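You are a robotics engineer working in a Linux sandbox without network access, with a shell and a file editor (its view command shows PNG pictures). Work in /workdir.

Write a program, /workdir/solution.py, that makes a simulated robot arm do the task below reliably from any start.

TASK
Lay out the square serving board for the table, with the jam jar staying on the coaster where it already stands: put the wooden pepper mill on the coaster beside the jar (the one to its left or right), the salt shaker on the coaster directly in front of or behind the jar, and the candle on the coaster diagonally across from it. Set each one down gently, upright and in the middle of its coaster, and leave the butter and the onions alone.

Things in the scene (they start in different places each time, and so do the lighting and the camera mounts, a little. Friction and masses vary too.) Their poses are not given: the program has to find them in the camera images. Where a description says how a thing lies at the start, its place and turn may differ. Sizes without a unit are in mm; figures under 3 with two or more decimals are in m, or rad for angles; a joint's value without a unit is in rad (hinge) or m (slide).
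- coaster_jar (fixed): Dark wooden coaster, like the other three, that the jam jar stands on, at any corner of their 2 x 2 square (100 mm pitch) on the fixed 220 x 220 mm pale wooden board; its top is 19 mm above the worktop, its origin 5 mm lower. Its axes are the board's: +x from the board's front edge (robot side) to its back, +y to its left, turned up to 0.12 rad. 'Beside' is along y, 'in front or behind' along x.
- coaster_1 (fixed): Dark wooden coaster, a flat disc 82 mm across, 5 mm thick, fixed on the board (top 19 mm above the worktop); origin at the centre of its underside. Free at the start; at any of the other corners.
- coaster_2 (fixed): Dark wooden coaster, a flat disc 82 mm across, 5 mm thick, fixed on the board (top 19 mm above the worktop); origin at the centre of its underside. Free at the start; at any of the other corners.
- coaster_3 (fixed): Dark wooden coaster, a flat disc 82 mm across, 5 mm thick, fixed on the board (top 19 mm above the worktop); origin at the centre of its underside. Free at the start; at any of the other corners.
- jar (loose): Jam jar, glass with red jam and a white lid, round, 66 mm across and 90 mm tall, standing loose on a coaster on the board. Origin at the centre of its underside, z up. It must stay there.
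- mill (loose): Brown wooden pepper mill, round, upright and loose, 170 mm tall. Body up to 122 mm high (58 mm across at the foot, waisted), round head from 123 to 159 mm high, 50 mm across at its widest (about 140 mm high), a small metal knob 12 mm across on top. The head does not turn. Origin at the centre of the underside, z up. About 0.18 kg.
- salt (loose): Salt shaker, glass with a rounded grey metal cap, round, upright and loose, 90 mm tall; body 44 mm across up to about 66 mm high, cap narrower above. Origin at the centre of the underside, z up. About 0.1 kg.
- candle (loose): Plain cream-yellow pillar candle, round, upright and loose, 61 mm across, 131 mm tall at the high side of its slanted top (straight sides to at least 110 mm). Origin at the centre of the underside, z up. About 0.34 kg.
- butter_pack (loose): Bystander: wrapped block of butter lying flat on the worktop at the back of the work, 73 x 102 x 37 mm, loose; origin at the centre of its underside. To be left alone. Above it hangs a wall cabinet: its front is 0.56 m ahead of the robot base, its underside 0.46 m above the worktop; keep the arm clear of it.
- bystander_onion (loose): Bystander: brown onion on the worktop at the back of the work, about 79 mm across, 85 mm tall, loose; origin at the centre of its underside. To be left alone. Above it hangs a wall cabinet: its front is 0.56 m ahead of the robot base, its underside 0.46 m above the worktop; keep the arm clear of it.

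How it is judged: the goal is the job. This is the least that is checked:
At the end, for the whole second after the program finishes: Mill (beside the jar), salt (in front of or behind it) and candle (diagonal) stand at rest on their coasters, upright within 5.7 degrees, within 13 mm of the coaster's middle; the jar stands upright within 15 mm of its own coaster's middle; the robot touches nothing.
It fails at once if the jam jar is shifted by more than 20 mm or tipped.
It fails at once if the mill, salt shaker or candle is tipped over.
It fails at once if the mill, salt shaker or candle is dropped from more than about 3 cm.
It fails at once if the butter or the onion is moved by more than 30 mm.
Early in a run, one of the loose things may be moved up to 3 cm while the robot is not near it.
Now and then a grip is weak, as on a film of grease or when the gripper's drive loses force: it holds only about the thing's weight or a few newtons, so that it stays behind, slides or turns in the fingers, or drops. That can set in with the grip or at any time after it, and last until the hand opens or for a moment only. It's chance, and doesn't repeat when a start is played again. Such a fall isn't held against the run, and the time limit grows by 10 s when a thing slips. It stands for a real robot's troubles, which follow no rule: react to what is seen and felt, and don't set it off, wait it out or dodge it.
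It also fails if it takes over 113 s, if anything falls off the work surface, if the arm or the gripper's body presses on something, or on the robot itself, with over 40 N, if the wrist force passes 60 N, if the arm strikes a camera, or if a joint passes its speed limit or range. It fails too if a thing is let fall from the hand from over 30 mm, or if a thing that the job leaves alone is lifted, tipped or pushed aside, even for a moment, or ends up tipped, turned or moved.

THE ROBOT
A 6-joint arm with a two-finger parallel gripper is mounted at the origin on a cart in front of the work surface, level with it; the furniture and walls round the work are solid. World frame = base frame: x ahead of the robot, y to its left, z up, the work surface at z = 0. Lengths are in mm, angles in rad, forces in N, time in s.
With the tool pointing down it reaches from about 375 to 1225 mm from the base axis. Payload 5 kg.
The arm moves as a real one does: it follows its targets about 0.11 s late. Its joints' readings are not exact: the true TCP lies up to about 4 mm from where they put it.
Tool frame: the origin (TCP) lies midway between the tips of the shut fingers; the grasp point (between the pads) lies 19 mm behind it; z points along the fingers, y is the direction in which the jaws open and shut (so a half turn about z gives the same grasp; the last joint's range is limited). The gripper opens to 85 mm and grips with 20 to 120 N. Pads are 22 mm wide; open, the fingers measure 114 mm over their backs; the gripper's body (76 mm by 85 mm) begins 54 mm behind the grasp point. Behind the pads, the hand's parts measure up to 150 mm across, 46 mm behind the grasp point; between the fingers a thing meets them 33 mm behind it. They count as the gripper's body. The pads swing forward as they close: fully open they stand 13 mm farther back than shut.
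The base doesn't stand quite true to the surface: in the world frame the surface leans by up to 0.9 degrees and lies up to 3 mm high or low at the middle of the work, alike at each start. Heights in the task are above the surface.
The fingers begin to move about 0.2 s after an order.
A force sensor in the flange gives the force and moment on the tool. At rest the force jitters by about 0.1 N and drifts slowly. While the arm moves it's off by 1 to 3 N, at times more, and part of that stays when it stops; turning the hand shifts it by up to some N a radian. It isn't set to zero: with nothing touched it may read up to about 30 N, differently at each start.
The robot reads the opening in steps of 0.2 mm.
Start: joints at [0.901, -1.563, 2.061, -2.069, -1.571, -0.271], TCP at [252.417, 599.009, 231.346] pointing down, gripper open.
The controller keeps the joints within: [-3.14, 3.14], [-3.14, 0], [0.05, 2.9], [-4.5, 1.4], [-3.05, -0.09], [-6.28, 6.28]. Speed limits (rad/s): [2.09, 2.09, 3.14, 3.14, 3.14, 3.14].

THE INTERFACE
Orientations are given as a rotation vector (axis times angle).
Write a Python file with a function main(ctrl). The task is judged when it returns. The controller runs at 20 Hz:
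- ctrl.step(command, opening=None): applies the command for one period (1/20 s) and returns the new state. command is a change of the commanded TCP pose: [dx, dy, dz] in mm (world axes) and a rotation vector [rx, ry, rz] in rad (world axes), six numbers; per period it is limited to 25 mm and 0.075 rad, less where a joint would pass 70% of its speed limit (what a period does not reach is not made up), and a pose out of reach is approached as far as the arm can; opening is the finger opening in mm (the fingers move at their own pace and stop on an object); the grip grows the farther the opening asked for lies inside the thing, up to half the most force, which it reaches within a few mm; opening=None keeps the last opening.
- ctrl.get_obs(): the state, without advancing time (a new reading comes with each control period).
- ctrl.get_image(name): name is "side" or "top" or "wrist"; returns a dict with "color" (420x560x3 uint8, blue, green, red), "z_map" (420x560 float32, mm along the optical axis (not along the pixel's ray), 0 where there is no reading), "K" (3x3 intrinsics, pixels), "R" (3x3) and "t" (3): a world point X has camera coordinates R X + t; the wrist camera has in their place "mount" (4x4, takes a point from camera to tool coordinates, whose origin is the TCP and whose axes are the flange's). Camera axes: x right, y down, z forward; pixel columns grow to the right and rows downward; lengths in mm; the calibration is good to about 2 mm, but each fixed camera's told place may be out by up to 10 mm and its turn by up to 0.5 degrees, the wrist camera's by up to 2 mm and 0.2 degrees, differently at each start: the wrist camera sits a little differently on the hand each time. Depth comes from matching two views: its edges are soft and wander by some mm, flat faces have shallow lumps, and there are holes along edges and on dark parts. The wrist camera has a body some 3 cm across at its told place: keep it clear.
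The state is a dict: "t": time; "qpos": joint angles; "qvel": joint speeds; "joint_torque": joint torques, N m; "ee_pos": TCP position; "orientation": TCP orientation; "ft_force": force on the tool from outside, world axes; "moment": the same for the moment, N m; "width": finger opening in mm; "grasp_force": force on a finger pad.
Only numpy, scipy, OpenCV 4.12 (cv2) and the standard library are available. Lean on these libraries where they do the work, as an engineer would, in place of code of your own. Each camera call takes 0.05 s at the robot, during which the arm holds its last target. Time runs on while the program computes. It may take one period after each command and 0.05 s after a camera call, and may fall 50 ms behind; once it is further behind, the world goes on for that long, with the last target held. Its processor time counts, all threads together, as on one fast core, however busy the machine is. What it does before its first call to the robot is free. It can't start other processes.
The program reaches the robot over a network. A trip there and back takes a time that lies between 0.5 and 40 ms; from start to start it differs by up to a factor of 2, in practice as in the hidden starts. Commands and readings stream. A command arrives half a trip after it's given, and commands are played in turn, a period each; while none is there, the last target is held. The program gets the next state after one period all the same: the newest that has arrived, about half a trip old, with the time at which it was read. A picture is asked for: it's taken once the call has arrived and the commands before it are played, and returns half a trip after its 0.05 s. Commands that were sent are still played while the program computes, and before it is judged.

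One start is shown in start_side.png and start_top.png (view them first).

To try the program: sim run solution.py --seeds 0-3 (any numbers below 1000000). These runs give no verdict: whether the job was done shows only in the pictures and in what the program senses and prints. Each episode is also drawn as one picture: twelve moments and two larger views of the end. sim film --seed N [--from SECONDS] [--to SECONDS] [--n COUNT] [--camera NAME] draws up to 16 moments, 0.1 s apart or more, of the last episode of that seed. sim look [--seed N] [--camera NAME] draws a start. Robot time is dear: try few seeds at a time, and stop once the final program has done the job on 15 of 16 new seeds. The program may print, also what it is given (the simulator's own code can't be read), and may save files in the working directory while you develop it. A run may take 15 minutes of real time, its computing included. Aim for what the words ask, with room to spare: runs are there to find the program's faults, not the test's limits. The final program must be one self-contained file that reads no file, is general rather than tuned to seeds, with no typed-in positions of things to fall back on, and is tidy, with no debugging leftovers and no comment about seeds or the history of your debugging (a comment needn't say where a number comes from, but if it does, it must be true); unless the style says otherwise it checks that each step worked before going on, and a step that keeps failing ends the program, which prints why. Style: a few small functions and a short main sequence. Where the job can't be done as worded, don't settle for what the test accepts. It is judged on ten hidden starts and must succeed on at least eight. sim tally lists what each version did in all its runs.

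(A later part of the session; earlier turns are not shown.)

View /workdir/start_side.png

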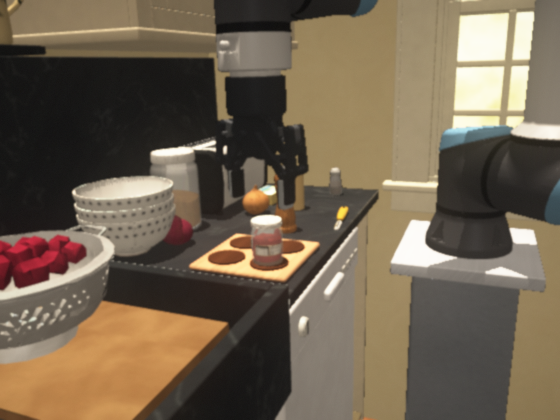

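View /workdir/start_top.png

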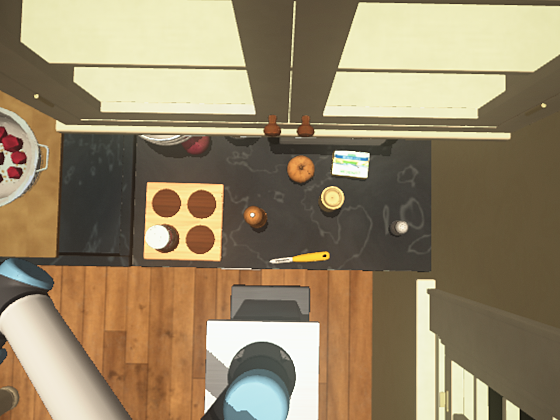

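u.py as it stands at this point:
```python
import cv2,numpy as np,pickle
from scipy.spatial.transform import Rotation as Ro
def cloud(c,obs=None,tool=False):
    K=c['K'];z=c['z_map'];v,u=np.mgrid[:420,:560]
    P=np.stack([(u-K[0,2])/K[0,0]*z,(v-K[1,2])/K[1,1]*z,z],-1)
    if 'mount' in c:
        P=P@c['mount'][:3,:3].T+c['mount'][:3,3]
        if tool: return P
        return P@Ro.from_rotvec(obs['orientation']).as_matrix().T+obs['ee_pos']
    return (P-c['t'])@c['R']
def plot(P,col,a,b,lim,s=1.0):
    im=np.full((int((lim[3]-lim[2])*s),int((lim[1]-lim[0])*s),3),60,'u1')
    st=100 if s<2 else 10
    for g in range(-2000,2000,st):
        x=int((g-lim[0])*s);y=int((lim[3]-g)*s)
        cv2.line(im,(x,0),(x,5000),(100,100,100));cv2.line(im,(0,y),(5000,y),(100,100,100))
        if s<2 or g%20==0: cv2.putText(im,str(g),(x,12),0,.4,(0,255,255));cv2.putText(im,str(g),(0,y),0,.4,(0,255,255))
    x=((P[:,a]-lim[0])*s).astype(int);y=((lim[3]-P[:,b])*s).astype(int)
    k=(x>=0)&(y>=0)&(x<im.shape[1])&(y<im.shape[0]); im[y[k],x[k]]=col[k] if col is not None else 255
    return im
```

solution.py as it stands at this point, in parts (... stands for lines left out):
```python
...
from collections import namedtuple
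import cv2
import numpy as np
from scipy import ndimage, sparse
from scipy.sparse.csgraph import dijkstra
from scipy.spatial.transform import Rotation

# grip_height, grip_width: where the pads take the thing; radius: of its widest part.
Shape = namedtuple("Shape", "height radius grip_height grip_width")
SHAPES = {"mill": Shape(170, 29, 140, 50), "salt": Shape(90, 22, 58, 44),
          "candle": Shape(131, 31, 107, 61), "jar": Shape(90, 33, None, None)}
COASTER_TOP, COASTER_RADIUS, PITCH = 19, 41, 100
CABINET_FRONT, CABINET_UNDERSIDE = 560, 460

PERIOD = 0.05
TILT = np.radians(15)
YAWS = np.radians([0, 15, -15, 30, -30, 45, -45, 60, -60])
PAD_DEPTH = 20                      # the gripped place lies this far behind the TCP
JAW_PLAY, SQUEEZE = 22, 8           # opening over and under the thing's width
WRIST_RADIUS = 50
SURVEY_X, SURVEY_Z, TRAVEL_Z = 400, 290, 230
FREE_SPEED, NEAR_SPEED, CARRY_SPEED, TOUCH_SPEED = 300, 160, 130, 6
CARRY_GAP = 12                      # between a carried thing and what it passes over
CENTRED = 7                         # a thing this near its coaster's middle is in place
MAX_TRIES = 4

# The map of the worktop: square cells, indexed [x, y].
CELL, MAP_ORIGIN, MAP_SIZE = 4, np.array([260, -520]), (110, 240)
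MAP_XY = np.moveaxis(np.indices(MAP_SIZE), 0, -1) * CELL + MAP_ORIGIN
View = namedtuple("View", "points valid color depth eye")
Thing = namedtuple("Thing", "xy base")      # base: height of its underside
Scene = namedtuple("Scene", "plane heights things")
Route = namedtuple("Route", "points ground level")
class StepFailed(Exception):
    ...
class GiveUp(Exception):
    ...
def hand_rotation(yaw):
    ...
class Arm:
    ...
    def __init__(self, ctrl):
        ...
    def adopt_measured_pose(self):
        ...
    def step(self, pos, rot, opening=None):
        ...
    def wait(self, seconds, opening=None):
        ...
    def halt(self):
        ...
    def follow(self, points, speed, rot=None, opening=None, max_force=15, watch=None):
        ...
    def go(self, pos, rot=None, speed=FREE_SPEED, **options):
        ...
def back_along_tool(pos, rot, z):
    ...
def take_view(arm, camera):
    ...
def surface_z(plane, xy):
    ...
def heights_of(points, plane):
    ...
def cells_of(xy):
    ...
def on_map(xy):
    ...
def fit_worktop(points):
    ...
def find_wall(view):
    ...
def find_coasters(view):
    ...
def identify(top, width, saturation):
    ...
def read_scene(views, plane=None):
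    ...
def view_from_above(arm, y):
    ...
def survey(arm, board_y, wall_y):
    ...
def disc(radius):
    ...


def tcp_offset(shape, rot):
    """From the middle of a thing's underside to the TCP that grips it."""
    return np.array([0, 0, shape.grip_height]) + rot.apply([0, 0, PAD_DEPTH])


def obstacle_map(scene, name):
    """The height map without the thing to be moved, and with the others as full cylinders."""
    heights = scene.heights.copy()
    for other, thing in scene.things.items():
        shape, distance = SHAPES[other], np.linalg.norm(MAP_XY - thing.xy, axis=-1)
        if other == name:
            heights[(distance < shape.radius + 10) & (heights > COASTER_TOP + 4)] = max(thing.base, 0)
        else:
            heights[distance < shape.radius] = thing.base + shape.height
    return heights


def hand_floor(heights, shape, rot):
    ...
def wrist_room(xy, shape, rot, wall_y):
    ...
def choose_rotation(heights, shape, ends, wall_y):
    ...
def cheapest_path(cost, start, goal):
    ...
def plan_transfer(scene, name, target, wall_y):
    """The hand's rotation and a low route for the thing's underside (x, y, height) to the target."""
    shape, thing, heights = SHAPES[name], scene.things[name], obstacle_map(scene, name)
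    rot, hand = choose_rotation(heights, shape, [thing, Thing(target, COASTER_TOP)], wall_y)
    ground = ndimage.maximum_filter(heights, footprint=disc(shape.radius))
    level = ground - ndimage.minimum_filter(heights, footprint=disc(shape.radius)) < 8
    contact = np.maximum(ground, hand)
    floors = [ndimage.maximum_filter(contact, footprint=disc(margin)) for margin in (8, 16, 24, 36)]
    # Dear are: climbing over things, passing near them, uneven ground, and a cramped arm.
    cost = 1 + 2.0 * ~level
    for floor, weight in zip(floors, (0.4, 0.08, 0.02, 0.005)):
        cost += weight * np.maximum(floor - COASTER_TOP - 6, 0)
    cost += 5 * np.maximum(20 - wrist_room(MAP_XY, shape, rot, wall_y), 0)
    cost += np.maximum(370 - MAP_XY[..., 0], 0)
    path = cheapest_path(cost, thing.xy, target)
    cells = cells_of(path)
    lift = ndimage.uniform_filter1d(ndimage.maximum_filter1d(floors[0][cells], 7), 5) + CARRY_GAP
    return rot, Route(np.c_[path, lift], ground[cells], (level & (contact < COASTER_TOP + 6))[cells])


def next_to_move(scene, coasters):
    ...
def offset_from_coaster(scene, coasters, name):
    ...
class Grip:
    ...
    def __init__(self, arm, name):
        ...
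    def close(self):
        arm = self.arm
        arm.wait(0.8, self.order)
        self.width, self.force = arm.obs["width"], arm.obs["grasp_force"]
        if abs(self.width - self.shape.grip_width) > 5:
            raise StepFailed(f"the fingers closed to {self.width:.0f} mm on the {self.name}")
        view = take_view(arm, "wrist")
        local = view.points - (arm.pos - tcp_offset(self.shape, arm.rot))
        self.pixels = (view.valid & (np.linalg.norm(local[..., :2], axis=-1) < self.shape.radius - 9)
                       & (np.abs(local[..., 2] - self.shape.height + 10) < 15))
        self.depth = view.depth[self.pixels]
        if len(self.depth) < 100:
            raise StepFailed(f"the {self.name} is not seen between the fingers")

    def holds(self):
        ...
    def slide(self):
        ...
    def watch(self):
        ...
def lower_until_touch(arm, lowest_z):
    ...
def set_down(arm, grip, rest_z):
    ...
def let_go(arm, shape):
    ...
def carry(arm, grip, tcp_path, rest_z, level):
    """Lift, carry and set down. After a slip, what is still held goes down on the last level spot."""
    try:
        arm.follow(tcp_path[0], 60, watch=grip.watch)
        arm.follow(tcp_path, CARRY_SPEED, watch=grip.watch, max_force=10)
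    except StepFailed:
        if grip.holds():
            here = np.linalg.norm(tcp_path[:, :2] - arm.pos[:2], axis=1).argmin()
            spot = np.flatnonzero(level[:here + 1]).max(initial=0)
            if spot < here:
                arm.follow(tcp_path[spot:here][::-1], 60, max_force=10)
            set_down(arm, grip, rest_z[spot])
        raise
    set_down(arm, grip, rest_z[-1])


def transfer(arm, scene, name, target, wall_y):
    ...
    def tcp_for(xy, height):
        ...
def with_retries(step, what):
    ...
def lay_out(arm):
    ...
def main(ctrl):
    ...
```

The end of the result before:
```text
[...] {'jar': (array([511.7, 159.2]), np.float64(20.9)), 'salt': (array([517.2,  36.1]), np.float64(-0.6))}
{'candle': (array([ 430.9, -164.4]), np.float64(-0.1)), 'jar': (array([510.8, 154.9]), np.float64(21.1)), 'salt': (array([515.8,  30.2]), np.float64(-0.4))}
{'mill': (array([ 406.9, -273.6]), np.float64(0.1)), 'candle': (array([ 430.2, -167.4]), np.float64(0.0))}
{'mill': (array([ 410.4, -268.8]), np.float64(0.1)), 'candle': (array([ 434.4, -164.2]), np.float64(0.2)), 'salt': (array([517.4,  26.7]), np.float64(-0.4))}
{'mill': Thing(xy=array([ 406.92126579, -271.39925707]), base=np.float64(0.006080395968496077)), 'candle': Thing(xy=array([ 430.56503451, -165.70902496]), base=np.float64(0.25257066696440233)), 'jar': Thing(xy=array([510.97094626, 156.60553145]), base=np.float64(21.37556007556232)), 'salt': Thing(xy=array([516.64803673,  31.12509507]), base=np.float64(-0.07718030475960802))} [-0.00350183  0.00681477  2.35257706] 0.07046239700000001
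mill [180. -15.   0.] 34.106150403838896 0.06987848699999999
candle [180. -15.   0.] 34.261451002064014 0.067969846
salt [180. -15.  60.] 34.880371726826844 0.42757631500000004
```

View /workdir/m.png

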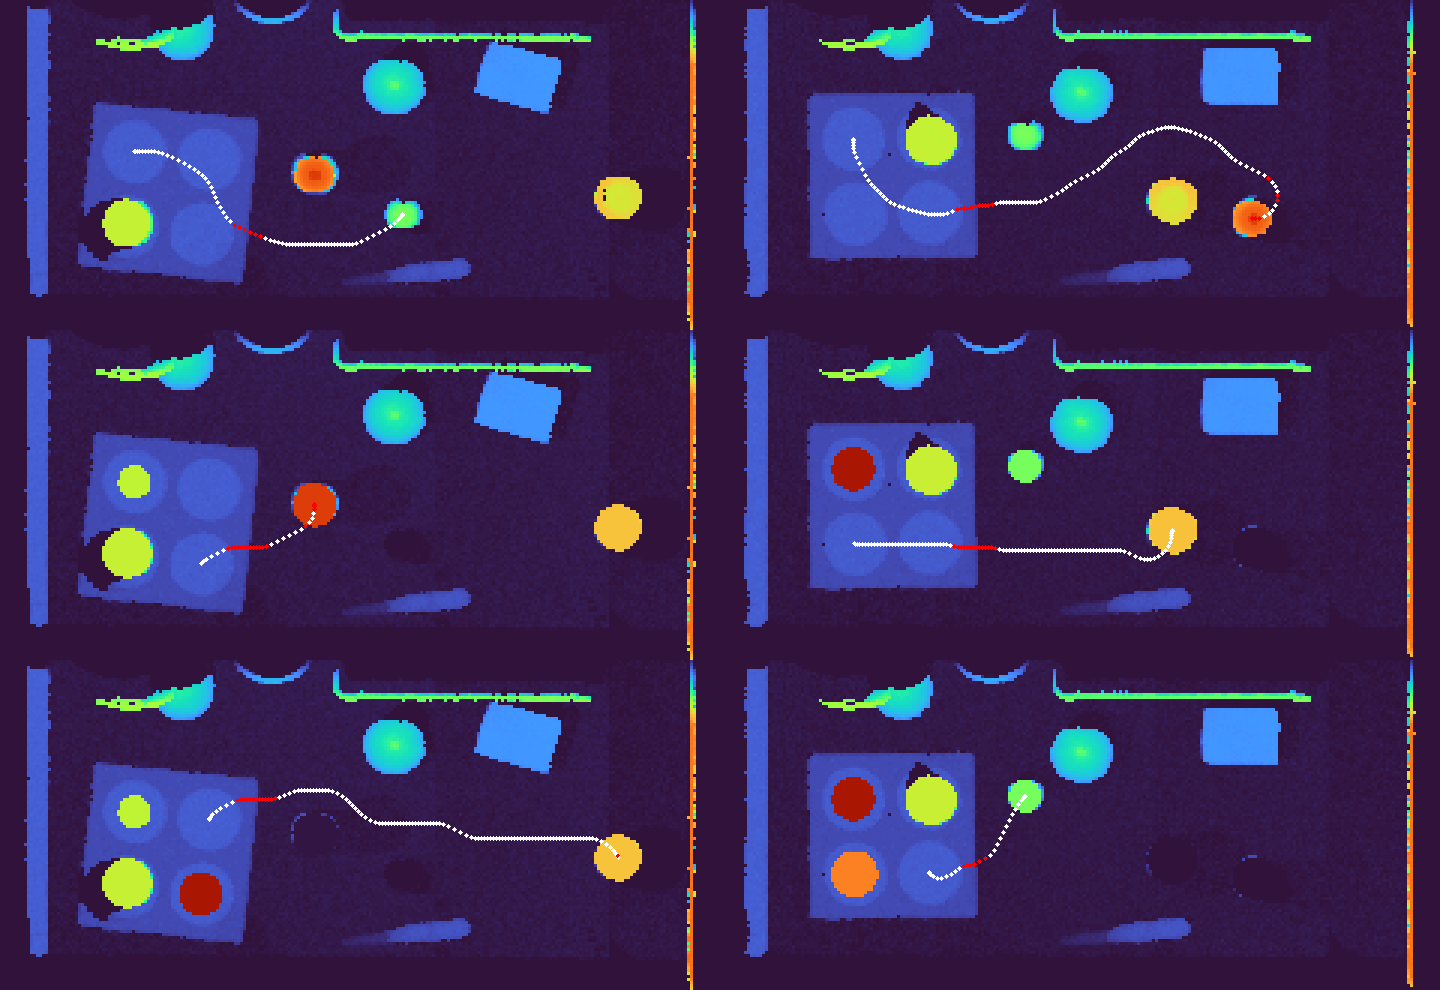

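```bash
cd /workdir; python3 - <<'E'
s=open('solution.py').read()
s=s.replace('''def obstacle_map(scene, name):
    """The height map without the thing to be moved, and with the others as full cylinders."""
    heights = scene.heights.copy()
''','''def obstacle_map(scene, name, wall_y):
    """The height map without the thing to be moved, with the others and the wall at full size."""
    heights = scene.heights.copy()
    heights[(MAP_XY[..., 1] < wall_y) & (heights > 60)] = CABINET_UNDERSIDE
''')
s=s.replace("heights[(distance < shape.radius + 10) & (heights > COASTER_TOP + 4)] = max(thing.base, 0)","heights[distance < shape.radius + 11] = max(thing.base, 0)")
s=s.replace("obstacle_map(scene, name)\n    rot","obstacle_map(scene, name, wall_y)\n    rot")
open('solution.py','w').write(s)
E
cat > wrap.txt <<'E'

import pickle
_main=main
class _P:
    def __init__(s,c): s.c=c;s.log=[];s.im=[];s.o=c.get_obs()
    def get_obs(s): return s.c.get_obs()
    def step(s,c,o=None):
        s.o=s.c.step(c,o);s.log.append((np.array(c),o,s.o));return s.o
    def get_image(s,n):
        i=s.c.get_image(n)
        import sys
        if sys._getframe(1).f_code.co_name!='slide': s.im.append((n,i,s.c.get_obs()))
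        return i
_SL=[]
_sl=Grip.slide
def _slide(self):
    v=_sl(self);_SL.append((self.arm.obs['t'],v,len(self.depth)));return v
Grip.slide=_slide
_pt=plan_transfer
def plan_transfer(scene,name,target,wall_y):
    rot,r=_pt(scene,name,target,wall_y)
    print('   plan',name,scene.things[name].xy.round(1),target.round(1),'yaw',rot.as_euler('xyz',degrees=True)[2].round(),'maxh',r.points[:,2].max().round(),'n',len(r.points))
    return rot,r
def main(ctrl):
    p=_P(ctrl)
    try: _main(p)
    finally:
        f='/workdir/log_%d.pkl'%(abs(p.im[0][1]['t'][0])*1000);print(f)
        pickle.dump((p.log,p.im,_SL),open(f,'wb'))
E
cat > dbg.sh <<'E'
cat solution.py wrap.txt > dbg.py; sim run dbg.py --seeds $1
E
sh dbg.sh 2-3
```

```text
seed 2: ran (50.75 s, 1.01 s of it while the program computed)
  peaks (forces smoothed over 0.04 s; joint_speed as a share of its limit): {'wrist_N': 11.88, 'joint_speed': 0.52}
  printed:
    6 s: moving the salt
       plan salt [410.8 -99.3] [495.1 258.5] yaw 0.0 maxh 35.0 n 83
    12 s: the fingers closed to 37 mm on the salt
    17 s: moving the salt
       plan salt [410.9 -99.7] [495.1 258.5] yaw 0.0 maxh 34.0 n 82
    23 s: the fingers closed to 37 mm on the salt
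    27 s: moving the salt
       plan salt [ 411.7 -100.2] [495.1 258.5] yaw 0.0 maxh 34.0 n 82
    34 s: the fingers closed to 37 mm on the salt
    38 s: moving the salt
       plan salt [ 411.6 -100.5] [495.1 258.5] yaw 0.0 maxh 35.0 n 82
    45 s: the fingers closed to 38 mm on the salt
    Stopped: the salt is not on its coaster after 4 tries
    /workdir/log_34784.pkl
seed 3: ran (72.08 s, 2.34 s of it while the program computed)
  peaks (forces smoothed over 0.04 s; joint_speed as a share of its limit): {'wrist_N': 9.88, 'joint_speed': 0.53}
  printed:
    6 s: moving the mill
       plan mill [ 406.7 -272. ] [512.5 259.5] yaw 0.0 maxh 34.0 n 125
    23 s: moving the candle
       plan candle [ 430.6 -164.5] [412.7 257.9] yaw 0.0 maxh 34.0 n 107
    36 s: moving the salt
       plan salt [516.6  35.2] [414.3 158.3] yaw 45.0 maxh 34.0 n 34
    43 s: the fingers closed to 37 mm on the salt
    45 s: moving the salt
       plan salt [516.4  36.1] [414.3 158.3] yaw 45.0 maxh 34.0 n 33
    52 s: the fingers closed to 37 mm on the salt
    53 s: moving the salt
       plan salt [516.2  36.2] [414.3 158.3] yaw 45.0 maxh 34.0 n 33
    61 s: the fingers closed to 37 mm on the salt
    62 s: moving the salt
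       plan salt [516.1  37.2] [414.3 158.3] yaw 45.0 maxh 34.0 n 33
    69 s: the fingers closed to 37 mm on the salt
    Stopped: the salt is not on its coaster after 4 tries
    /workdir/log_48527.pkl
seed 2 drawn, picture: /workdir/pics/film_5_2.png
seed 3 drawn, picture: /workdir/pics/film_5_3.png
2 run
```

```bash
cd /workdir; cat > pl.py <<'E'
import sys,pickle,numpy as np
log,im,sl=pickle.load(open(sys.argv[1],'rb'));a,b=map(float,sys.argv[2:4]);k=int(sys.argv[4]) if len(sys.argv)>4 else 1
for c,op,o in log[::k]:
    if a<=o['t']<=b: print('%.2f'%o['t'],c[:3].round(1),op,o['ee_pos'].round(1),o['ft_force'].round(1),'w %.1f g %.1f'%(o['width'],o['grasp_force']))
print([(round(t,1),round(float(v),1),n) for t,v,n in sl if a<=t<=b])
E
python3 pl.py log_48527.pkl 10.5 21.5 2;python3 pl.py log_34784.pkl 9 11.5
python3 -c "
from u import *
log,im,sl=pickle.load(open('log_34784.pkl','rb'))
for n,c,o in im: print(n,o['t'],o['ee_pos'].round())
n,c,o=im[6];W=cloud(c,o);k=(c['z_map']>0)&(np.hypot(W[...,0]-411,W[...,1]+100)<45)
n,c2,o=im[3];W2=cloud(c2,o);k2=(c2['z_map']>0)&(np.hypot(W2[...,0]-411,W2[...,1]+100)<45)
n,c3,o=im[5];W3=cloud(c3,o);k3=(c3['z_map']>0)&(np.hypot(W3[...,0]-411,W3[...,1]+100)<45)
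cv2.imwrite('m.png',np.hstack([plot(np.vstack([W[k],W2[k2],W3[k3]]),None,1,2,(-150,-50,-5,100),4),c['color']]))
"
```

View /workdir/m.png

View /workdir/pics/film_5_3.png

```text
10.53 [ 6.2  2.1 -0. ] None [ 459.6 -262.7  134.6] [ 5.2 -1.4 -1.9] w 46.4 g 61.6
10.69 [ 5.6  3.3 -0. ] None [ 476.8 -257.   134.6] [ 5.8 -2.1 -1.7] w 46.4 g 61.6
10.79 [ 4.7  4.4 -0. ] None [ 484.1 -252.8  134.5] [ 4.8 -1.6 -2. ] w 46.4 g 61.6
10.89 [4.5 4.6 0. ] None [ 493.4 -245.2  134.4] [ 5.6 -1.7 -2.6] w 46.4 g 61.6
11.06 [3.9 5.2 0.1] None [ 504.3 -234.3  134.4] [ 4.5 -2.  -0.8] w 46.4 g 61.7
11.16 [2.7 5.9 0.1] None [ 511.  -225.9  134.5] [ 5.8 -1.6 -2.3] w 46.4 g 61.6
11.32 [1.9 6.2 0.2] None [ 519.2 -209.8  134.8] [ 5.8 -1.7 -2.4] w 46.4 g 61.7
11.43 [2.3 6.1 0.1] None [ 522.1 -201.9  135.2] [ 5.8 -2.1 -2. ] w 46.4 g 61.7
11.53 [1.9 6.2 0.1] None [ 526.2 -190.5  135.4] [ 5.6 -1.6 -1.4] w 46.4 g 61.7
11.68 [-0.2  6.5  0. ] None [ 530.8 -176.   135.7] [ 6.1 -2.7 -2.1] w 46.4 g 61.7
11.78 [-1.5  6.3  0. ] None [ 531.4 -165.3  135.8] [ 5.7 -2.1 -2.1] w 46.4 g 61.7
11.94 [-1.9  6.2  0. ] None [ 528.  -147.8  135.8] [ 6.4 -0.6 -1.9] w 46.4 g 61.7
12.04 [-2.6  6.   0. ] None [ 525.7 -139.5  136. ] [ 6.4 -2.2 -1.9] w 46.4 g 61.7
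12.14 [-3.1  5.7  0.1] None [ 521.2 -128.1  136. ] [ 6.8 -1.5 -1.2] w 46.4 g 61.7
12.30 [-4.   5.1 -0.1] None [ 514.2 -114.6  136.2] [ 6.2 -2.4 -1.2] w 46.4 g 61.7
12.40 [-4.5  4.6 -0.1] None [ 507.8 -105.8  136.2] [ 6.7 -1.7 -0.9] w 46.4 g 61.7
12.57 [-4.6  4.6  0. ] None [495.4 -92.4 135.8] [ 6.7 -1.3 -2.1] w 46.4 g 61.7
12.67 [-4.3  4.9  0. ] None [489.6 -86.5 136. ] [ 6.7 -1.9 -1.3] w 46.4 g 61.7
12.77 [-3.3  5.6  0. ] None [481.5 -77.4 136. ] [ 5.9 -2.2 -1.4] w 46.4 g 61.7
12.93 [-3.   5.8  0. ] None [472.8 -64.8 136.1] [ 7.4 -1.9 -2. ] w 46.4 g 61.7
13.03 [-2.9  5.8  0. ] None [467.8 -55.3 136.2] [ 6.5 -1.9 -1.4] w 46.4 g 61.7
13.20 [-3.1  5.7  0. ] None [459.3 -39.  136.2] [ 5.9 -1.4 -2.1] w 46.4 g 61.7
13.30 [-3.3  5.6  0.1] None [455.5 -31.7 136.4] [ 5.8 -2.7 -1.8] w 46.4 g 61.7
13.40 [-3.   5.7  0.1] None [449.5 -21.1 136.4] [ 5.4 -2.1 -1. ] w 46.4 g 61.7
13.56 [-2.7  5.9  0. ] None [442.2  -7.7 136.5] [ 6.2 -2.8 -2.8] w 46.4 g 61.7
13.66 [-1.4  6.3  0. ] None [437.6   2.2 136.7] [ 6.  -2.  -1.1] w 46.4 g 61.7
13.82 [-0.   6.5  0. ] None [433.2  19.2 136.7] [ 6.2 -2.3 -1.7] w 46.4 g 61.7
13.92 [0.  6.1 1.4] None [432.9  28.  136.8] [ 6.5 -2.  -2. ] w 46.4 g 61.7
14.02 [0.  5.3 3.7] None [432.7  39.6 138.6] [ 5.4 -1.  -2. ] w 46.4 g 61.7
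14.18 [-0.4  5.7  2.8] None [432.7  52.6 145.9] [ 6.3 -2.6 -2.4] w 46.4 g 61.7
14.28 [-2.1  6.1  1.1] None [432.2  61.8 151.3] [ 6.5 -1.6 -1.8] w 46.4 g 61.7
14.44 [-1.4  6.3  0.3] None [427.6  78.6 154.8] [ 5.7 -1.6 -2.2] w 46.4 g 61.7
14.54 [-0.   6.5  0.1] None [425.8  86.9 155.2] [ 5.5 -2.2 -1.8] w 46.4 g 61.7
14.64 [-0.3  6.5  0.2] None [425.1  98.8 155.6] [ 5.5 -2.3 -1.9] w 46.4 g 61.7
14.81 [-2.   6.2  0.1] None [424.2 114.2 156.1] [ 7.  -3.2 -1.6] w 46.4 g 61.7
14.91 [-1.7  6.3  0. ] None [421.6 124.6 156.3] [ 5.7 -2.4 -1.7] w 46.4 g 61.7
15.07 [-0.1  6.5  0. ] None [417.4 142.1 156.4] [ 5.5 -2.8 -1.5] w 46.4 g 61.7
15.18 [1.  6.4 0. ] None [417.1 150.6 156.5] [ 6.4 -2.  -0.6] w 46.4 g 61.7
15.28 [ 1.6  6.3 -0. ] None [418.3 162.5 156.6] [ 4.7 -2.1 -1.7] w 46.4 g 61.7
15.43 [ 2.   6.2 -0. ] None [421.5 177.4 156.6] [ 5.6 -2.9 -1.8] w 46.4 g 61.7
15.53 [2.6 5.9 0. ] None [424.8 187.8 156.6] [ 6.1 -2.7 -1.6] w 46.4 g 61.7
15.69 [3.3 5.6 0.1] None [431.7 204.  156.8] [ 6.9 -1.7 -1.8] w 46.4 g 61.7
15.79 [4.2 4.9 0. ] None [436.  211.7 156.7] [ 5.8 -2.  -1.9] w 46.4 g 61.7
15.89 [4.8 4.4 0. ] None [443.4 221.3 156.9] [ 5.7 -2.  -2. ] w 46.4 g 61.7
16.05 [5.3 3.7 0. ] None [454.2 232.1 156.9] [ 4.3 -2.2 -2.7] w 46.4 g 61.7
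16.15 [5.6 3.3 0. ] None [462.9 238.6 156.9] [ 5.3 -1.4 -1.9] w 46.4 g 61.7
16.32 [5.8 3.  0. ] None [478.6 248.1 157.1] [ 6.3 -2.  -1.4] w 46.4 g 61.7
16.42 [6.  2.4 0. ] None [485.8 252.  156.9] [ 3.4 -2.1 -1. ] w 46.4 g 61.7
16.52 [ 5.4  0.5 -0. ] None [497.  256.7 157.1] [ 5.  -1.2 -1.8] w 46.4 g 61.7
16.68 [ 2.4 -0.1 -0. ] None [510.2 259.5 157. ] [ 5.3 -1.3 -2. ] w 46.4 g 61.7
16.78 [ 0.2  0.  -0. ] None [515.1 259.5 157.1] [ 6.4 -1.4 -1.8] w 46.4 g 61.7
16.95 [ 0.   0.  -0.4] None [517.4 259.5 157. ] [ 5.3 -0.8 -1.4] w 46.4 g 61.7
17.05 [ 0.   0.  -1.7] None [517.5 259.5 156.4] [ 5.7 -0.8 -1. ] w 46.4 g 61.7
17.15 [ 0.   0.  -2.1] None [517.6 259.5 154. ] [ 6.3 -0.8 -1.2] w 46.4 g 61.7
17.25 [ 0.  0. -1.] None [517.5 259.5 150.2] [ 6.2 -1.5 -2.1] w 46.4 g 61.7
17.35 [ 0.   0.  -0.1] None [517.4 259.5 147.4] [ 5.9 -1.2 -1.4] w 46.4 g 61.7
17.45 [0. 0. 0.] None [517.4 259.5 146.5] [ 5.8 -1.1 -1.4] w 46.4 g 61.7
17.55 [0. 0. 0.] None [517.5 259.5 146.4] [ 5.7 -1.2 -1.4] w 46.4 g 61.7
17.65 [ 0.   0.  -0.3] None [517.5 259.5 146.3] [ 6.  -1.1 -1.2] w 46.4 g 61.7
17.75 [ 0.   0.  -0.3] None [517.5 259.5 145.8] [ 6.1 -1.1 -1.1] w 46.4 g 61.7
17.85 [ 0.   0.  -0.3] None [517.5 259.5 145.3] [ 6.  -0.5 -1.1] w 46.4 g 61.7
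17.95 [ 0.   0.  -0.3] None [517.5 259.5 144.6] [ 6.  -0.9 -1.2] w 46.4 g 61.7
18.05 [ 0.   0.  -0.3] None [517.5 259.5 144.1] [ 5.8 -1.5 -1.4] w 46.4 g 61.7
18.15 [ 0.   0.  -0.3] None [517.5 259.5 143.5] [ 6.4 -1.8 -0.9] w 46.4 g 61.7
18.25 [ 0.   0.  -0.3] None [517.6 259.5 143. ] [ 5.6 -1.7  4.8] w 46.4 g 62.1
18.35 [0. 0. 0.] None [517.9 259.6 143.1] [ 5.8 -1.6  4.7] w 46.4 g 62.1
18.45 [0. 0. 0.] None [517.7 259.6 143.1] [ 6.1 -1.8  2. ] w 46.4 g 61.9
18.55 [0. 0. 0.] None [517.7 259.6 143.1] [ 6.1 -1.9  1.8] w 46.4 g 61.9
18.65 [0. 0. 0.] 72 [517.7 259.5 143.1] [ 6.2 -2.   1.9] w 46.4 g 61.9
18.75 [0. 0. 0.] 72 [517.7 259.5 143.1] [ 6.2 -2.   1.9] w 46.4 g 61.9
18.85 [0. 0. 0.] 72 [517.6 259.5 143. ] [ 6.7 -1.9  0.7] w 58.4 g 0.0
18.95 [0. 0. 0.] 72 [517.6 259.5 143. ] [ 6.6 -1.7  0.8] w 71.5 g 0.0
19.05 [0. 0. 0.] None [517.6 259.5 143. ] [ 6.7 -1.7  0.7] w 71.9 g 0.0
19.15 [-0.3  0.   1.2] None [517.6 259.5 143.1] [ 6.8 -1.7  0.3] w 71.9 g 0.0
19.25 [-1.2  0.   4.5] None [517.  259.5 144.8] [ 6.4 -1.8  0.4] w 71.9 g 0.0
19.35 [-1.9  0.   7. ] None [515.2 259.5 151.4] [ 5.8 -2.  -0.5] w 71.9 g 0.0
19.45 [-1.9  0.   7.2] None [512.1 259.5 163.4] [ 5.8 -1.1 -0.4] w 71.9 g 0.0
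19.55 [-1.9  0.   7.2] None [508.4 259.5 177.5] [ 7.7 -1.  -0. ] w 71.9 g 0.0
19.65 [-1.9  0.   7.2] None [504.6 259.6 192. ] [ 6.9 -0.8  1.1] w 71.9 g 0.0
19.75 [-1.6  0.   6.1] None [500.8 259.6 206.5] [ 6.3 -2.   0.9] w 71.9 g 0.0
19.85 [-0.7  0.   2.7] None [497.4 259.6 219.3] [ 6.7 -1.8  0.7] w 71.9 g 0.0
19.95 [-0.1  0.   0.3] None [495.4 259.6 227.2] [ 5.  -0.9  1. ] w 71.9 g 0.0
20.05 [0. 0. 0.] None [494.6 259.6 229.7] [ 5.7 -1.2  0.6] w 71.9 g 0.0
20.15 [0. 0. 0.] None [494.4 259.6 230. ] [ 5.6 -1.6 -0.1] w 71.9 g 0.0
20.25 [-1.7 -1.   1.1] 85 [494.2 259.4 230.1] [ 6.2 -1.5 -0.2] w 71.9 g 0.0
20.35 [-6.6 -4.   4.2] 85 [491.6 257.8 231.6] [ 6.9  0.3 -1. ] w 71.9 g 0.0
20.45 [-10.1  -6.2   6.4] 85 [481.8 251.7 237.8] [ 7.2 -0.9 -0.5] w 83.0 g 0.0
20.55 [-10.5  -6.4   6.7] 85 [464.6 241.1 248.9] [ 7.5 -1.3  1. ] w 85.0 g 0.0
20.65 [-10.1  -6.2   6.4] 85 [444.4 228.7 262.1] [ 6.3 -1.4  0.1] w 85.0 g 0.0
20.75 [-6.6 -4.   4.2] 85 [424.4 216.4 275. ] [ 4.8 -3.   1. ] w 85.0 g 0.0
20.85 [-1.7 -1.   1.1] 85 [409.2 207.2 284.7] [ 5.2 -2.7  1.7] w 85.0 g 0.0
20.95 [0. 0. 0.] None [402.1 203.  289.2] [ 6.  -1.5  1.4] w 85.0 g 0.0
21.05 [0. 0. 0.] None [400.4 201.9 290. ] [ 6.2 -1.2  0.4] w 85.0 g 0.0
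21.21 [ 0.  -0.5  0. ] 85 [400.  201.8 290. ] [ 6.4 -1.1  0.3] w 85.0 g 0.0
21.31 [ 0.  -5.4  0. ] 85 [400.  200.6 290. ] [6.4 0.1 0.4] w 85.0 g 0.0
21.41 [  0. -12.   0.] 85 [400.  192.9 290. ] [6.1 1.4 1. ] w 85.0 g 0.0
[(10.6, 0.6, 9520), (10.9, 0.6, 9520), (11.2, 0.6, 9520), (11.5, 0.6, 9520), (11.8, 0.6, 9520), (12.1, 0.6, 9520), (12.4, 0.6, 9520), (12.8, 0.6, 9520), (13.1, 0.6, 9520), (13.4, 0.6, 9520), (13.7, 0.6, 9520), (14.0, 0.6, 9520), (14.3, 0.6, 9520), (14.6, 0.6, 9520), (15.0, 0.6, 9520), (15.3, 0.6, 9520), (15.6, 0.6, 9520), (15.9, 0.6, 9520), (16.2, 0.6, 9520), (16.5, 0.6, 9520), (16.8, 0.6, 9520)]
9.03 [0. 0. 0.] 36 [ 413.8 -100.5   36.9] [ -1.9  -5.2 -17.8] w 65.9 g 0.0
9.08 [0. 0. 0.] 36 [ 413.9 -100.5   36.9] [ -1.6  -5.1 -17.7] w 65.9 g 0.0
9.13 [0. 0. 0.] 36 [ 413.9 -100.5   36.9] [ -1.7  -5.3 -17.7] w 65.9 g 0.0
9.18 [0. 0. 0.] 36 [ 413.9 -100.5   36.9] [ -1.6  -5.3 -17.7] w 65.9 g 0.0
9.23 [0. 0. 0.] 36 [ 413.9 -100.5   36.9] [ -1.6  -5.4 -17.6] w 61.3 g 0.0
9.28 [0. 0. 0.] 36 [ 413.9 -100.5   36.9] [ -1.6  -5.5 -17.7] w 54.2 g 0.0
9.33 [0. 0. 0.] 36 [ 413.9 -100.5   36.9] [ -1.8  -5.4 -17.8] w 46.6 g 0.0
9.38 [0. 0. 0.] 36 [ 413.9 -100.5   36.9] [ -2.5  -5.5 -13.8] w 39.1 g 6.2
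9.43 [0. 0. 0.] 36 [ 414.2 -100.7   37.2] [-4.1 -3.  -5.8] w 36.9 g 42.6
9.48 [0. 0. 0.] 36 [ 414.2 -100.8   37.2] [-4.8 -3.2 -6.1] w 36.9 g 43.0
9.53 [0. 0. 0.] 36 [ 414.2 -100.8   37.2] [-4.5 -3.5 -6.1] w 36.9 g 43.0
9.58 [0. 0. 0.] 36 [ 414.2 -100.7   37.2] [-4.4 -3.4 -6.4] w 36.9 g 43.0
9.63 [0. 0. 0.] 36 [ 414.2 -100.7   37.2] [-4.5 -3.5 -6.4] w 36.9 g 43.0
9.68 [0. 0. 0.] 36 [ 414.2 -100.7   37.2] [-4.4 -3.4 -6.3] w 36.9 g 43.0
9.73 [0. 0. 0.] 36 [ 414.2 -100.7   37.2] [-4.7 -3.6 -6.5] w 36.9 g 43.0
9.78 [0. 0. 0.] 36 [ 414.2 -100.7   37.2] [-4.5 -3.4 -6.4] w 36.9 g 43.0
9.83 [0. 0. 0.] 66 [ 414.2 -100.7   37.2] [-4.4 -3.5 -6.3] w 36.9 g 43.0
9.88 [0. 0. 0.] 66 [ 414.2 -100.7   37.2] [-4.4 -3.3 -6.4] w 36.9 g 43.0
9.93 [0. 0. 0.] 66 [ 414.2 -100.7   37.2] [-4.4 -3.5 -6.5] w 36.9 g 43.0
9.98 [0. 0. 0.] 66 [ 414.2 -100.8   37.2] [-4.6 -3.4 -6.4] w 36.9 g 43.0
10.03 [0. 0. 0.] 66 [ 414.  -100.6   37.1] [ -2.3  -5.1 -17. ] w 41.5 g 0.0
10.08 [0. 0. 0.] 66 [ 413.9 -100.5   36.9] [ -1.9  -5.3 -17.5] w 48.8 g 0.0
10.13 [0. 0. 0.] 66 [ 413.9 -100.5   36.9] [ -1.9  -5.5 -17.6] w 56.2 g 0.0
10.18 [0. 0. 0.] 66 [ 413.9 -100.5   36.9] [ -2.   -5.6 -17.6] w 63.5 g 0.0
10.23 [0. 0. 0.] 66 [ 413.9 -100.5   36.9] [ -2.   -5.6 -17.8] w 65.9 g 0.0
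10.28 [0. 0. 0.] None [ 413.9 -100.5   36.9] [ -1.8  -5.3 -17.7] w 65.9 g 0.0
10.33 [0. 0. 0.] None [ 413.9 -100.5   36.9] [ -2.   -5.4 -17.7] w 65.9 g 0.0
10.38 [-0.1  0.   0.3] None [ 413.9 -100.5   36.9] [ -1.9  -5.1 -17.7] w 65.9 g 0.0
10.43 [-0.3  0.   1.2] None [ 413.8 -100.5   37. ] [ -1.8  -5.6 -17.9] w 65.9 g 0.0
10.48 [-0.8  0.   2.9] None [ 413.7 -100.5   37.5] [ -2.1  -5.5 -18.8] w 65.9 g 0.0
10.53 [-1.3  0.   4.8] None [ 413.2 -100.5   38.8] [ -1.8  -5.4 -19. ] w 65.9 g 0.0
10.58 [-1.7  0.   6.5] None [ 412.5 -100.4   41.5] [ -1.   -5.7 -19.3] w 65.9 g 0.0
10.63 [-2.   0.   7.4] None [ 411.3 -100.4   45.9] [ -1.2  -5.3 -20.4] w 65.9 g 0.0
10.68 [-2.1  0.   7.7] None [ 409.7 -100.5   51.7] [ -1.3  -5.  -19.6] w 65.9 g 0.0
10.73 [-2.1  0.   7.7] None [ 408.  -100.5   58.6] [ -2.   -5.5 -19. ] w 65.9 g 0.0
10.78 [-2.1  0.   7.7] None [ 406.1 -100.6   66. ] [ -2.   -5.6 -18.4] w 65.9 g 0.0
10.83 [-2.1  0.   7.7] None [ 404.1 -100.6   73.7] [ -2.2  -6.6 -17.9] w 65.9 g 0.0
10.88 [-2.1  0.   7.7] None [ 402.1 -100.7   81.4] [ -2.5  -6.2 -17.8] w 65.9 g 0.0
10.93 [-2.1  0.   7.7] None [ 400.  -100.7   89.1] [ -1.9  -5.7 -18.1] w 65.9 g 0.0
10.98 [-2.1  0.   7.7] None [ 398.  -100.7   96.9] [ -1.5  -5.2 -18.3] w 65.9 g 0.0
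11.03 [-2.1  0.   7.7] None [ 395.9 -100.7  104.6] [ -2.   -5.3 -18.3] w 65.9 g 0.0
11.08 [-2.1  0.   7.7] None [ 393.8 -100.7  112.3] [ -2.   -5.6 -17.5] w 65.9 g 0.0
11.13 [-2.1  0.   7.7] None [ 391.8 -100.7  120. ] [ -2.1  -4.9 -18.5] w 65.9 g 0.0
11.18 [-2.1  0.   7.7] None [ 389.7 -100.7  127.8] [ -2.   -5.7 -18.2] w 65.9 g 0.0
11.23 [-2.1  0.   7.7] None [ 387.6 -100.7  135.5] [ -2.1  -5.5 -18.2] w 65.9 g 0.0
11.28 [-2.1  0.   7.7] None [ 385.5 -100.7  143.2] [ -2.9  -4.8 -17.5] w 65.9 g 0.0
11.33 [-2.1  0.   7.7] None [ 383.5 -100.7  150.9] [ -2.8  -5.9 -19. ] w 65.9 g 0.0
11.38 [-2.1  0.   7.7] None [ 381.4 -100.7  158.7] [ -2.   -6.6 -18.8] w 65.9 g 0.0
11.43 [-2.1  0.   7.7] None [ 379.3 -100.7  166.4] [ -1.4  -4.9 -18.1] w 65.9 g 0.0
11.48 [-2.1  0.   7.7] None [ 377.2 -100.7  174.1] [ -2.   -5.4 -18.2] w 65.9 g 0.0
[]
top 0.0583 [252. 599. 231.]
top 0.1167 [252. 599. 231.]
wrist 2.075 [400. 219. 290.]
wrist 2.7833 [400. 219. 290.]
wrist 4.1417 [400. -15. 290.]
wrist 5.5667 [ 400. -248.  290.]
wrist 6.8333 [364. -99. 230.]
wrist 13.7417 [400. 219. 290.]
wrist 15.1 [400. -15. 290.]
wrist 16.525 [ 400. -248.  290.]
wrist 17.8083 [ 364. -100.  230.]
wrist 24.7167 [400. 219. 290.]
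wrist 26.075 [400. -15. 290.]
wrist 27.4833 [ 400. -248.  290.]
wrist 28.7667 [ 365. -100.  230.]
wrist 35.6833 [400. 219. 290.]
wrist 37.0417 [400. -15. 290.]
wrist 38.4 [ 400. -248.  290.]
wrist 39.6667 [ 365. -100.  230.]
wrist 46.5333 [400. 219. 290.]
wrist 47.8917 [400. -15. 290.]
wrist 49.3 [ 400. -248.  290.]
```

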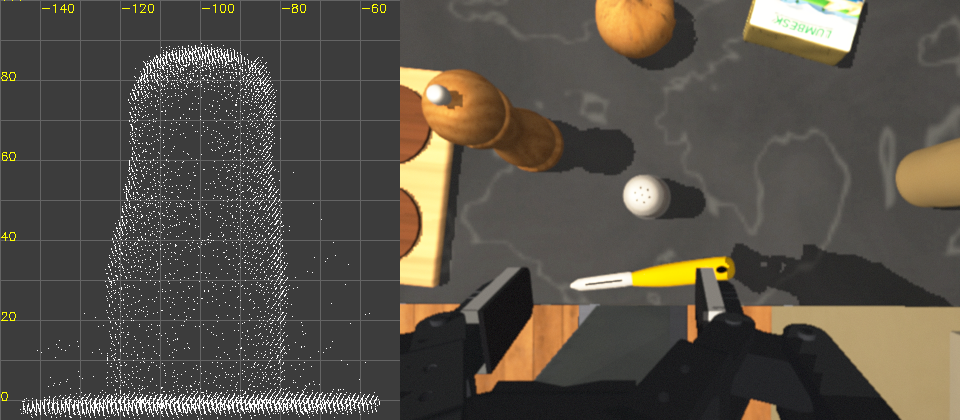

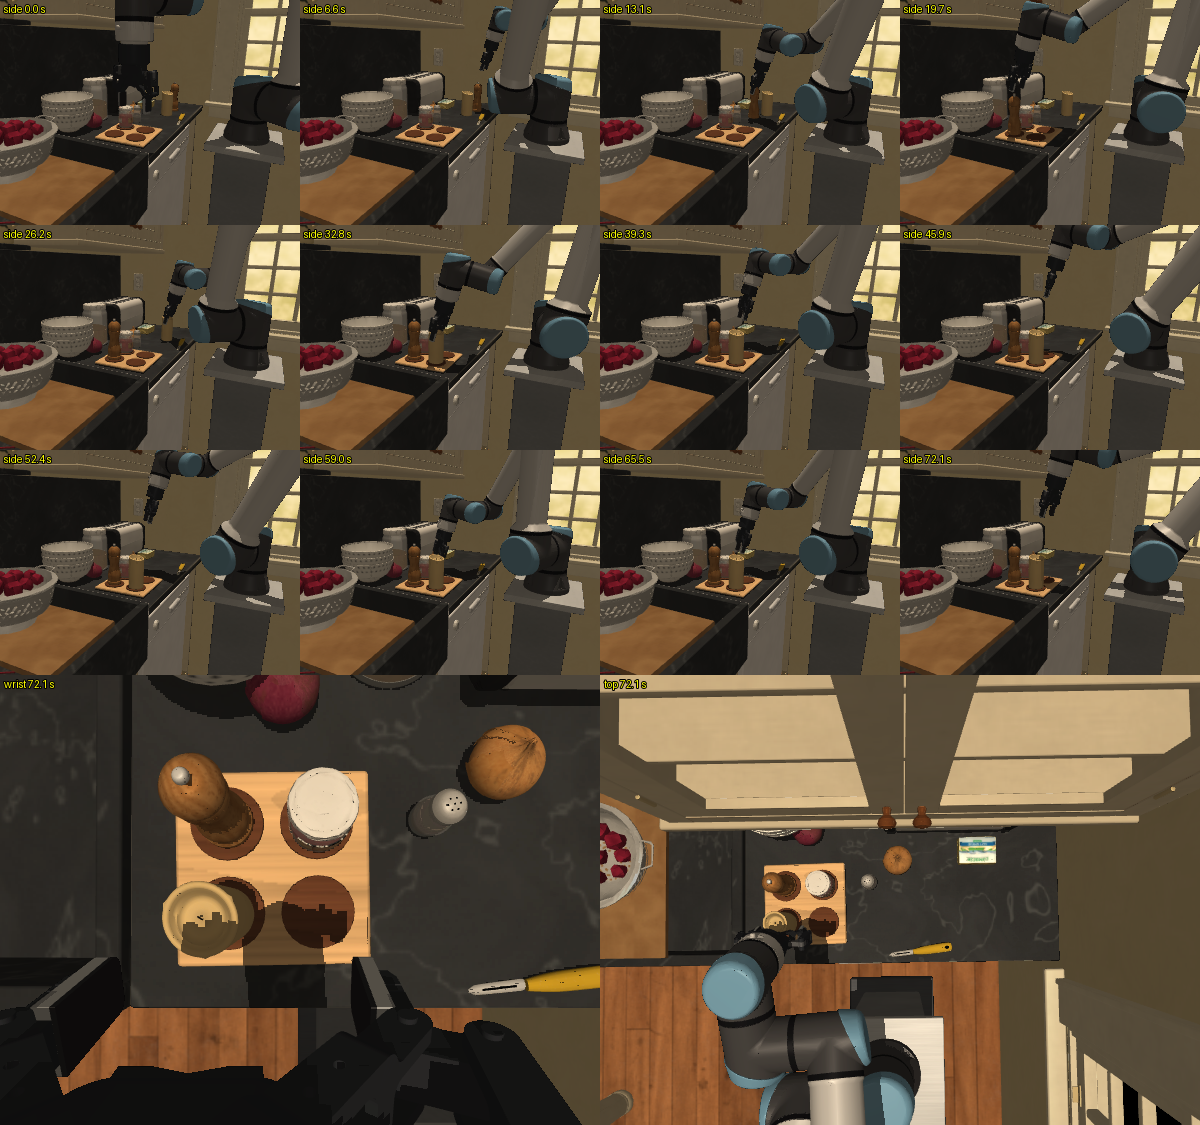

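```bash
cd /workdir; python3 pl.py log_48527.pkl 25 29 4; python3 pl.py log_48527.pkl 8 10 4
python3 - <<'E'
s=open('solution.py').read()
s=s.replace('"mill": Shape(170, 29, 140, 50), "salt": Shape(90, 22, 58, 44)','"mill": Shape(170, 29, 140, 49), "salt": Shape(90, 22, 61, 39)')
s=s.replace('JAW_PLAY, SQUEEZE = 22, 8 ','JAW_PLAY, SQUEEZE = 23, 9 ')
s=s.replace('self.shape.grip_width) > 5','self.shape.grip_width) > 6')
s=s.replace('300, 160, 130, 6','300, 160, 100, 6')
s=s.replace("arm.follow(tcp_path[0], 60, watch=grip.watch)","arm.follow(tcp_path[0], 50, watch=grip.watch, max_force=35)\n        arm.wait(0.15)")
open('solution.py','w').write(s)
E
rm log_*; sh dbg.sh 0-3
```

```text
25.07 [ 2.   0.  -7.4] None [ 423.3 -167.   133.2] [ 6.2 -1.2  1.2] w 83.0 g 0.0
25.27 [ 1.2  0.  -4.6] None [ 431.1 -167.   104.3] [ 6.7 -1.5  0.2] w 83.0 g 0.0
25.47 [0. 0. 0.] None [ 435.  -166.7   88.3] [ 6.7 -1.2  0.7] w 83.0 g 0.0
25.67 [0. 0. 0.] 53 [ 435.5 -166.8   87.2] [ 6.1 -1.4  0.6] w 83.0 g 0.0
25.87 [0. 0. 0.] 53 [ 435.5 -166.8   87.2] [ 6.  -1.6  0.7] w 78.6 g 0.0
26.07 [0. 0. 0.] 53 [ 435.9 -167.1   87.6] [ 5.9 -0.8  7.3] w 59.3 g 63.7
26.27 [0. 0. 0.] 53 [ 435.9 -167.1   87.6] [ 5.8 -0.7  7.3] w 59.3 g 63.7
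26.53 [0.  0.  0.1] None [ 435.9 -167.1   87.6] [ 6.1 -0.8  7.1] w 59.3 g 63.7
26.73 [0.  0.  2.3] None [ 435.3 -166.6   88.6] [ 5.7 -1.8 -3.9] w 59.3 g 65.0
27.00 [0. 0. 1.] None [ 435.3 -166.6   96.6] [ 6.5 -1.5 -3.6] w 59.3 g 65.0
27.27 [-0.2  0.7  0.7] None [ 435.3 -166.6  100.6] [ 5.9 -1.9 -3.9] w 59.3 g 65.0
27.52 [-0.3  6.2  0.1] None [ 433.7 -158.5  102. ] [ 5.9 -3.2 -4.5] w 59.3 g 65.0
27.78 [0.  6.5 0.1] None [ 432.7 -131.4  102.4] [ 5.2 -2.2 -3.6] w 59.3 g 65.0
27.98 [0.  6.5 0. ] None [ 432.8 -110.6  102.8] [ 7.2 -2.5 -4.2] w 59.3 g 65.0
28.24 [0.  6.5 0. ] None [432.8 -84.5 102.9] [ 6.2 -2.8 -4.5] w 59.3 g 65.0
28.51 [0.  6.5 0. ] None [432.8 -58.  103.1] [ 6.8 -1.2 -3.2] w 59.3 g 65.0
28.77 [0.  6.5 0. ] None [432.8 -30.5 103.1] [ 6.4 -2.7 -2.5] w 59.3 g 65.0
[(26.7, 0.6, 12274), (27.1, 0.6, 12274), (27.4, 0.6, 12274), (27.7, 0.6, 12274), (28.0, 0.6, 12274), (28.3, 0.6, 12274), (28.6, 0.6, 12274), (28.9, 0.6, 12274)]
8.12 [0. 0. 0.] None [ 411.1 -274.7  120.2] [ 5.9 -1.9  0.8] w 71.9 g 0.0
8.32 [0. 0. 0.] 42 [ 411.3 -274.8  119.8] [ 5.7 -1.8  0.4] w 71.9 g 0.0
8.52 [0. 0. 0.] 42 [ 411.4 -274.8  119.8] [ 5.8 -1.6  0.5] w 60.2 g 0.0
8.72 [0. 0. 0.] 42 [ 411.6 -275.2  120.2] [4.2 0.8 9. ] w 46.4 g 60.2
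8.92 [0. 0. 0.] 42 [ 411.6 -275.2  120.2] [4.4 0.7 8.9] w 46.4 g 60.2
9.18 [0.  0.  0.4] None [ 411.6 -275.2  120.3] [4.6 0.3 7.4] w 46.4 g 60.2
9.45 [0.  0.  2.6] None [ 411.3 -274.7  124.5] [ 5.7 -1.8 -1.6] w 46.4 g 61.6
9.65 [0.  0.  0.4] None [ 411.3 -274.7  131.2] [ 5.9 -1.4 -1.9] w 46.4 g 61.6
9.91 [2.1 1.  0.4] None [ 411.5 -274.5  133.7] [ 5.5 -1.7 -1.7] w 46.4 g 61.6
[(9.3, 0.6, 9520), (9.7, 0.6, 9520), (10.0, 0.6, 9520)]
seed 0: ran (5.51 s)
  peaks (forces smoothed over 0.04 s; joint_speed as a share of its limit): {'wrist_N': 1.84, 'joint_speed': 0.33}
  printed:
    measuring the board: saw 2 free coasters in place of 3
    measuring the board: saw 2 free coasters in place of 3
    measuring the board: saw 2 free coasters in place of 3
    measuring the board: saw 2 free coasters in place of 3
    Stopped: measuring the board failed 4 times
    /workdir/log_37443.pkl
seed 1: ran (55.07 s, 0.53 s of it while the program computed)
  peaks (forces smoothed over 0.04 s; joint_speed as a share of its limit): {'wrist_N': 12.11, 'joint_speed': 0.46}
  printed:
    6 s: moving the salt
       plan salt [ 424.6 -383.1] [402.9 286.6] yaw 0.0 maxh 34.0 n 154
    26 s: moving the mill
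       plan mill [463.7   7.5] [511.8 198.1] yaw 0.0 maxh 34.0 n 45
    39 s: moving the candle
       plan candle [ 450.5 -155.7] [413.5 188. ] yaw 0.0 maxh 34.0 n 85
    Done. Off centre: mill 3.7 mm, salt 1.7 mm, candle 2.0 mm, jar 2.8 mm
    /workdir/log_41687.pkl
seed 2: ran (57.05 s, 0.69 s of it while the program computed)
  peaks (forces smoothed over 0.04 s; joint_speed as a share of its limit): {'wrist_N': 13.92, 'joint_speed': 0.46}
  printed:
    6 s: moving the salt
       plan salt [410.6 -99.2] [495.1 258.5] yaw 0.0 maxh 35.0 n 83
    24 s: moving the mill
       plan mill [464.3  17.9] [386.  169.6] yaw 0.0 maxh 34.0 n 41
    39 s: moving the candle
       plan candle [ 434.  -386.6] [484.9 159.3] yaw 0.0 maxh 35.0 n 128
    Done. Off centre: mill 2.3 mm, salt 2.2 mm, candle 1.3 mm, jar 4.0 mm
    /workdir/log_34784.pkl
seed 3: ran (68.2 s, 1.07 s of it while the program computed)
  peaks (forces smoothed over 0.04 s; joint_speed as a share of its limit): {'wrist_N': 12.19, 'joint_speed': 0.51}
  printed:
    6 s: moving the mill
       plan mill [ 406.7 -272. ] [512.5 259.5] yaw 0.0 maxh 34.0 n 125
    25 s: moving the candle
       plan candle [ 430.6 -164.5] [412.7 257.9] yaw 0.0 maxh 34.0 n 109
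    no touchdown was felt with the candle
    34 s: the candle slid in the fingers
    38 s: moving the candle
       plan candle [ 431.4 -167.7] [412.7 257.9] yaw 0.0 maxh 34.0 n 106
    53 s: moving the salt
       plan salt [516.5  35.6] [414.3 158.3] yaw 45.0 maxh 34.0 n 33
    Done. Off centre: mill 4.4 mm, salt 1.6 mm, candle 2.2 mm, jar 3.1 mm
    /workdir/log_48527.pkl
seed 0 drawn, picture: /workdir/pics/film_9_0.png
seed 1 drawn, picture: /workdir/pics/film_9_1.png
seed 2 drawn, picture: /workdir/pics/film_9_2.png
seed 3 drawn, picture: /workdir/pics/film_9_3.png
4 run
```

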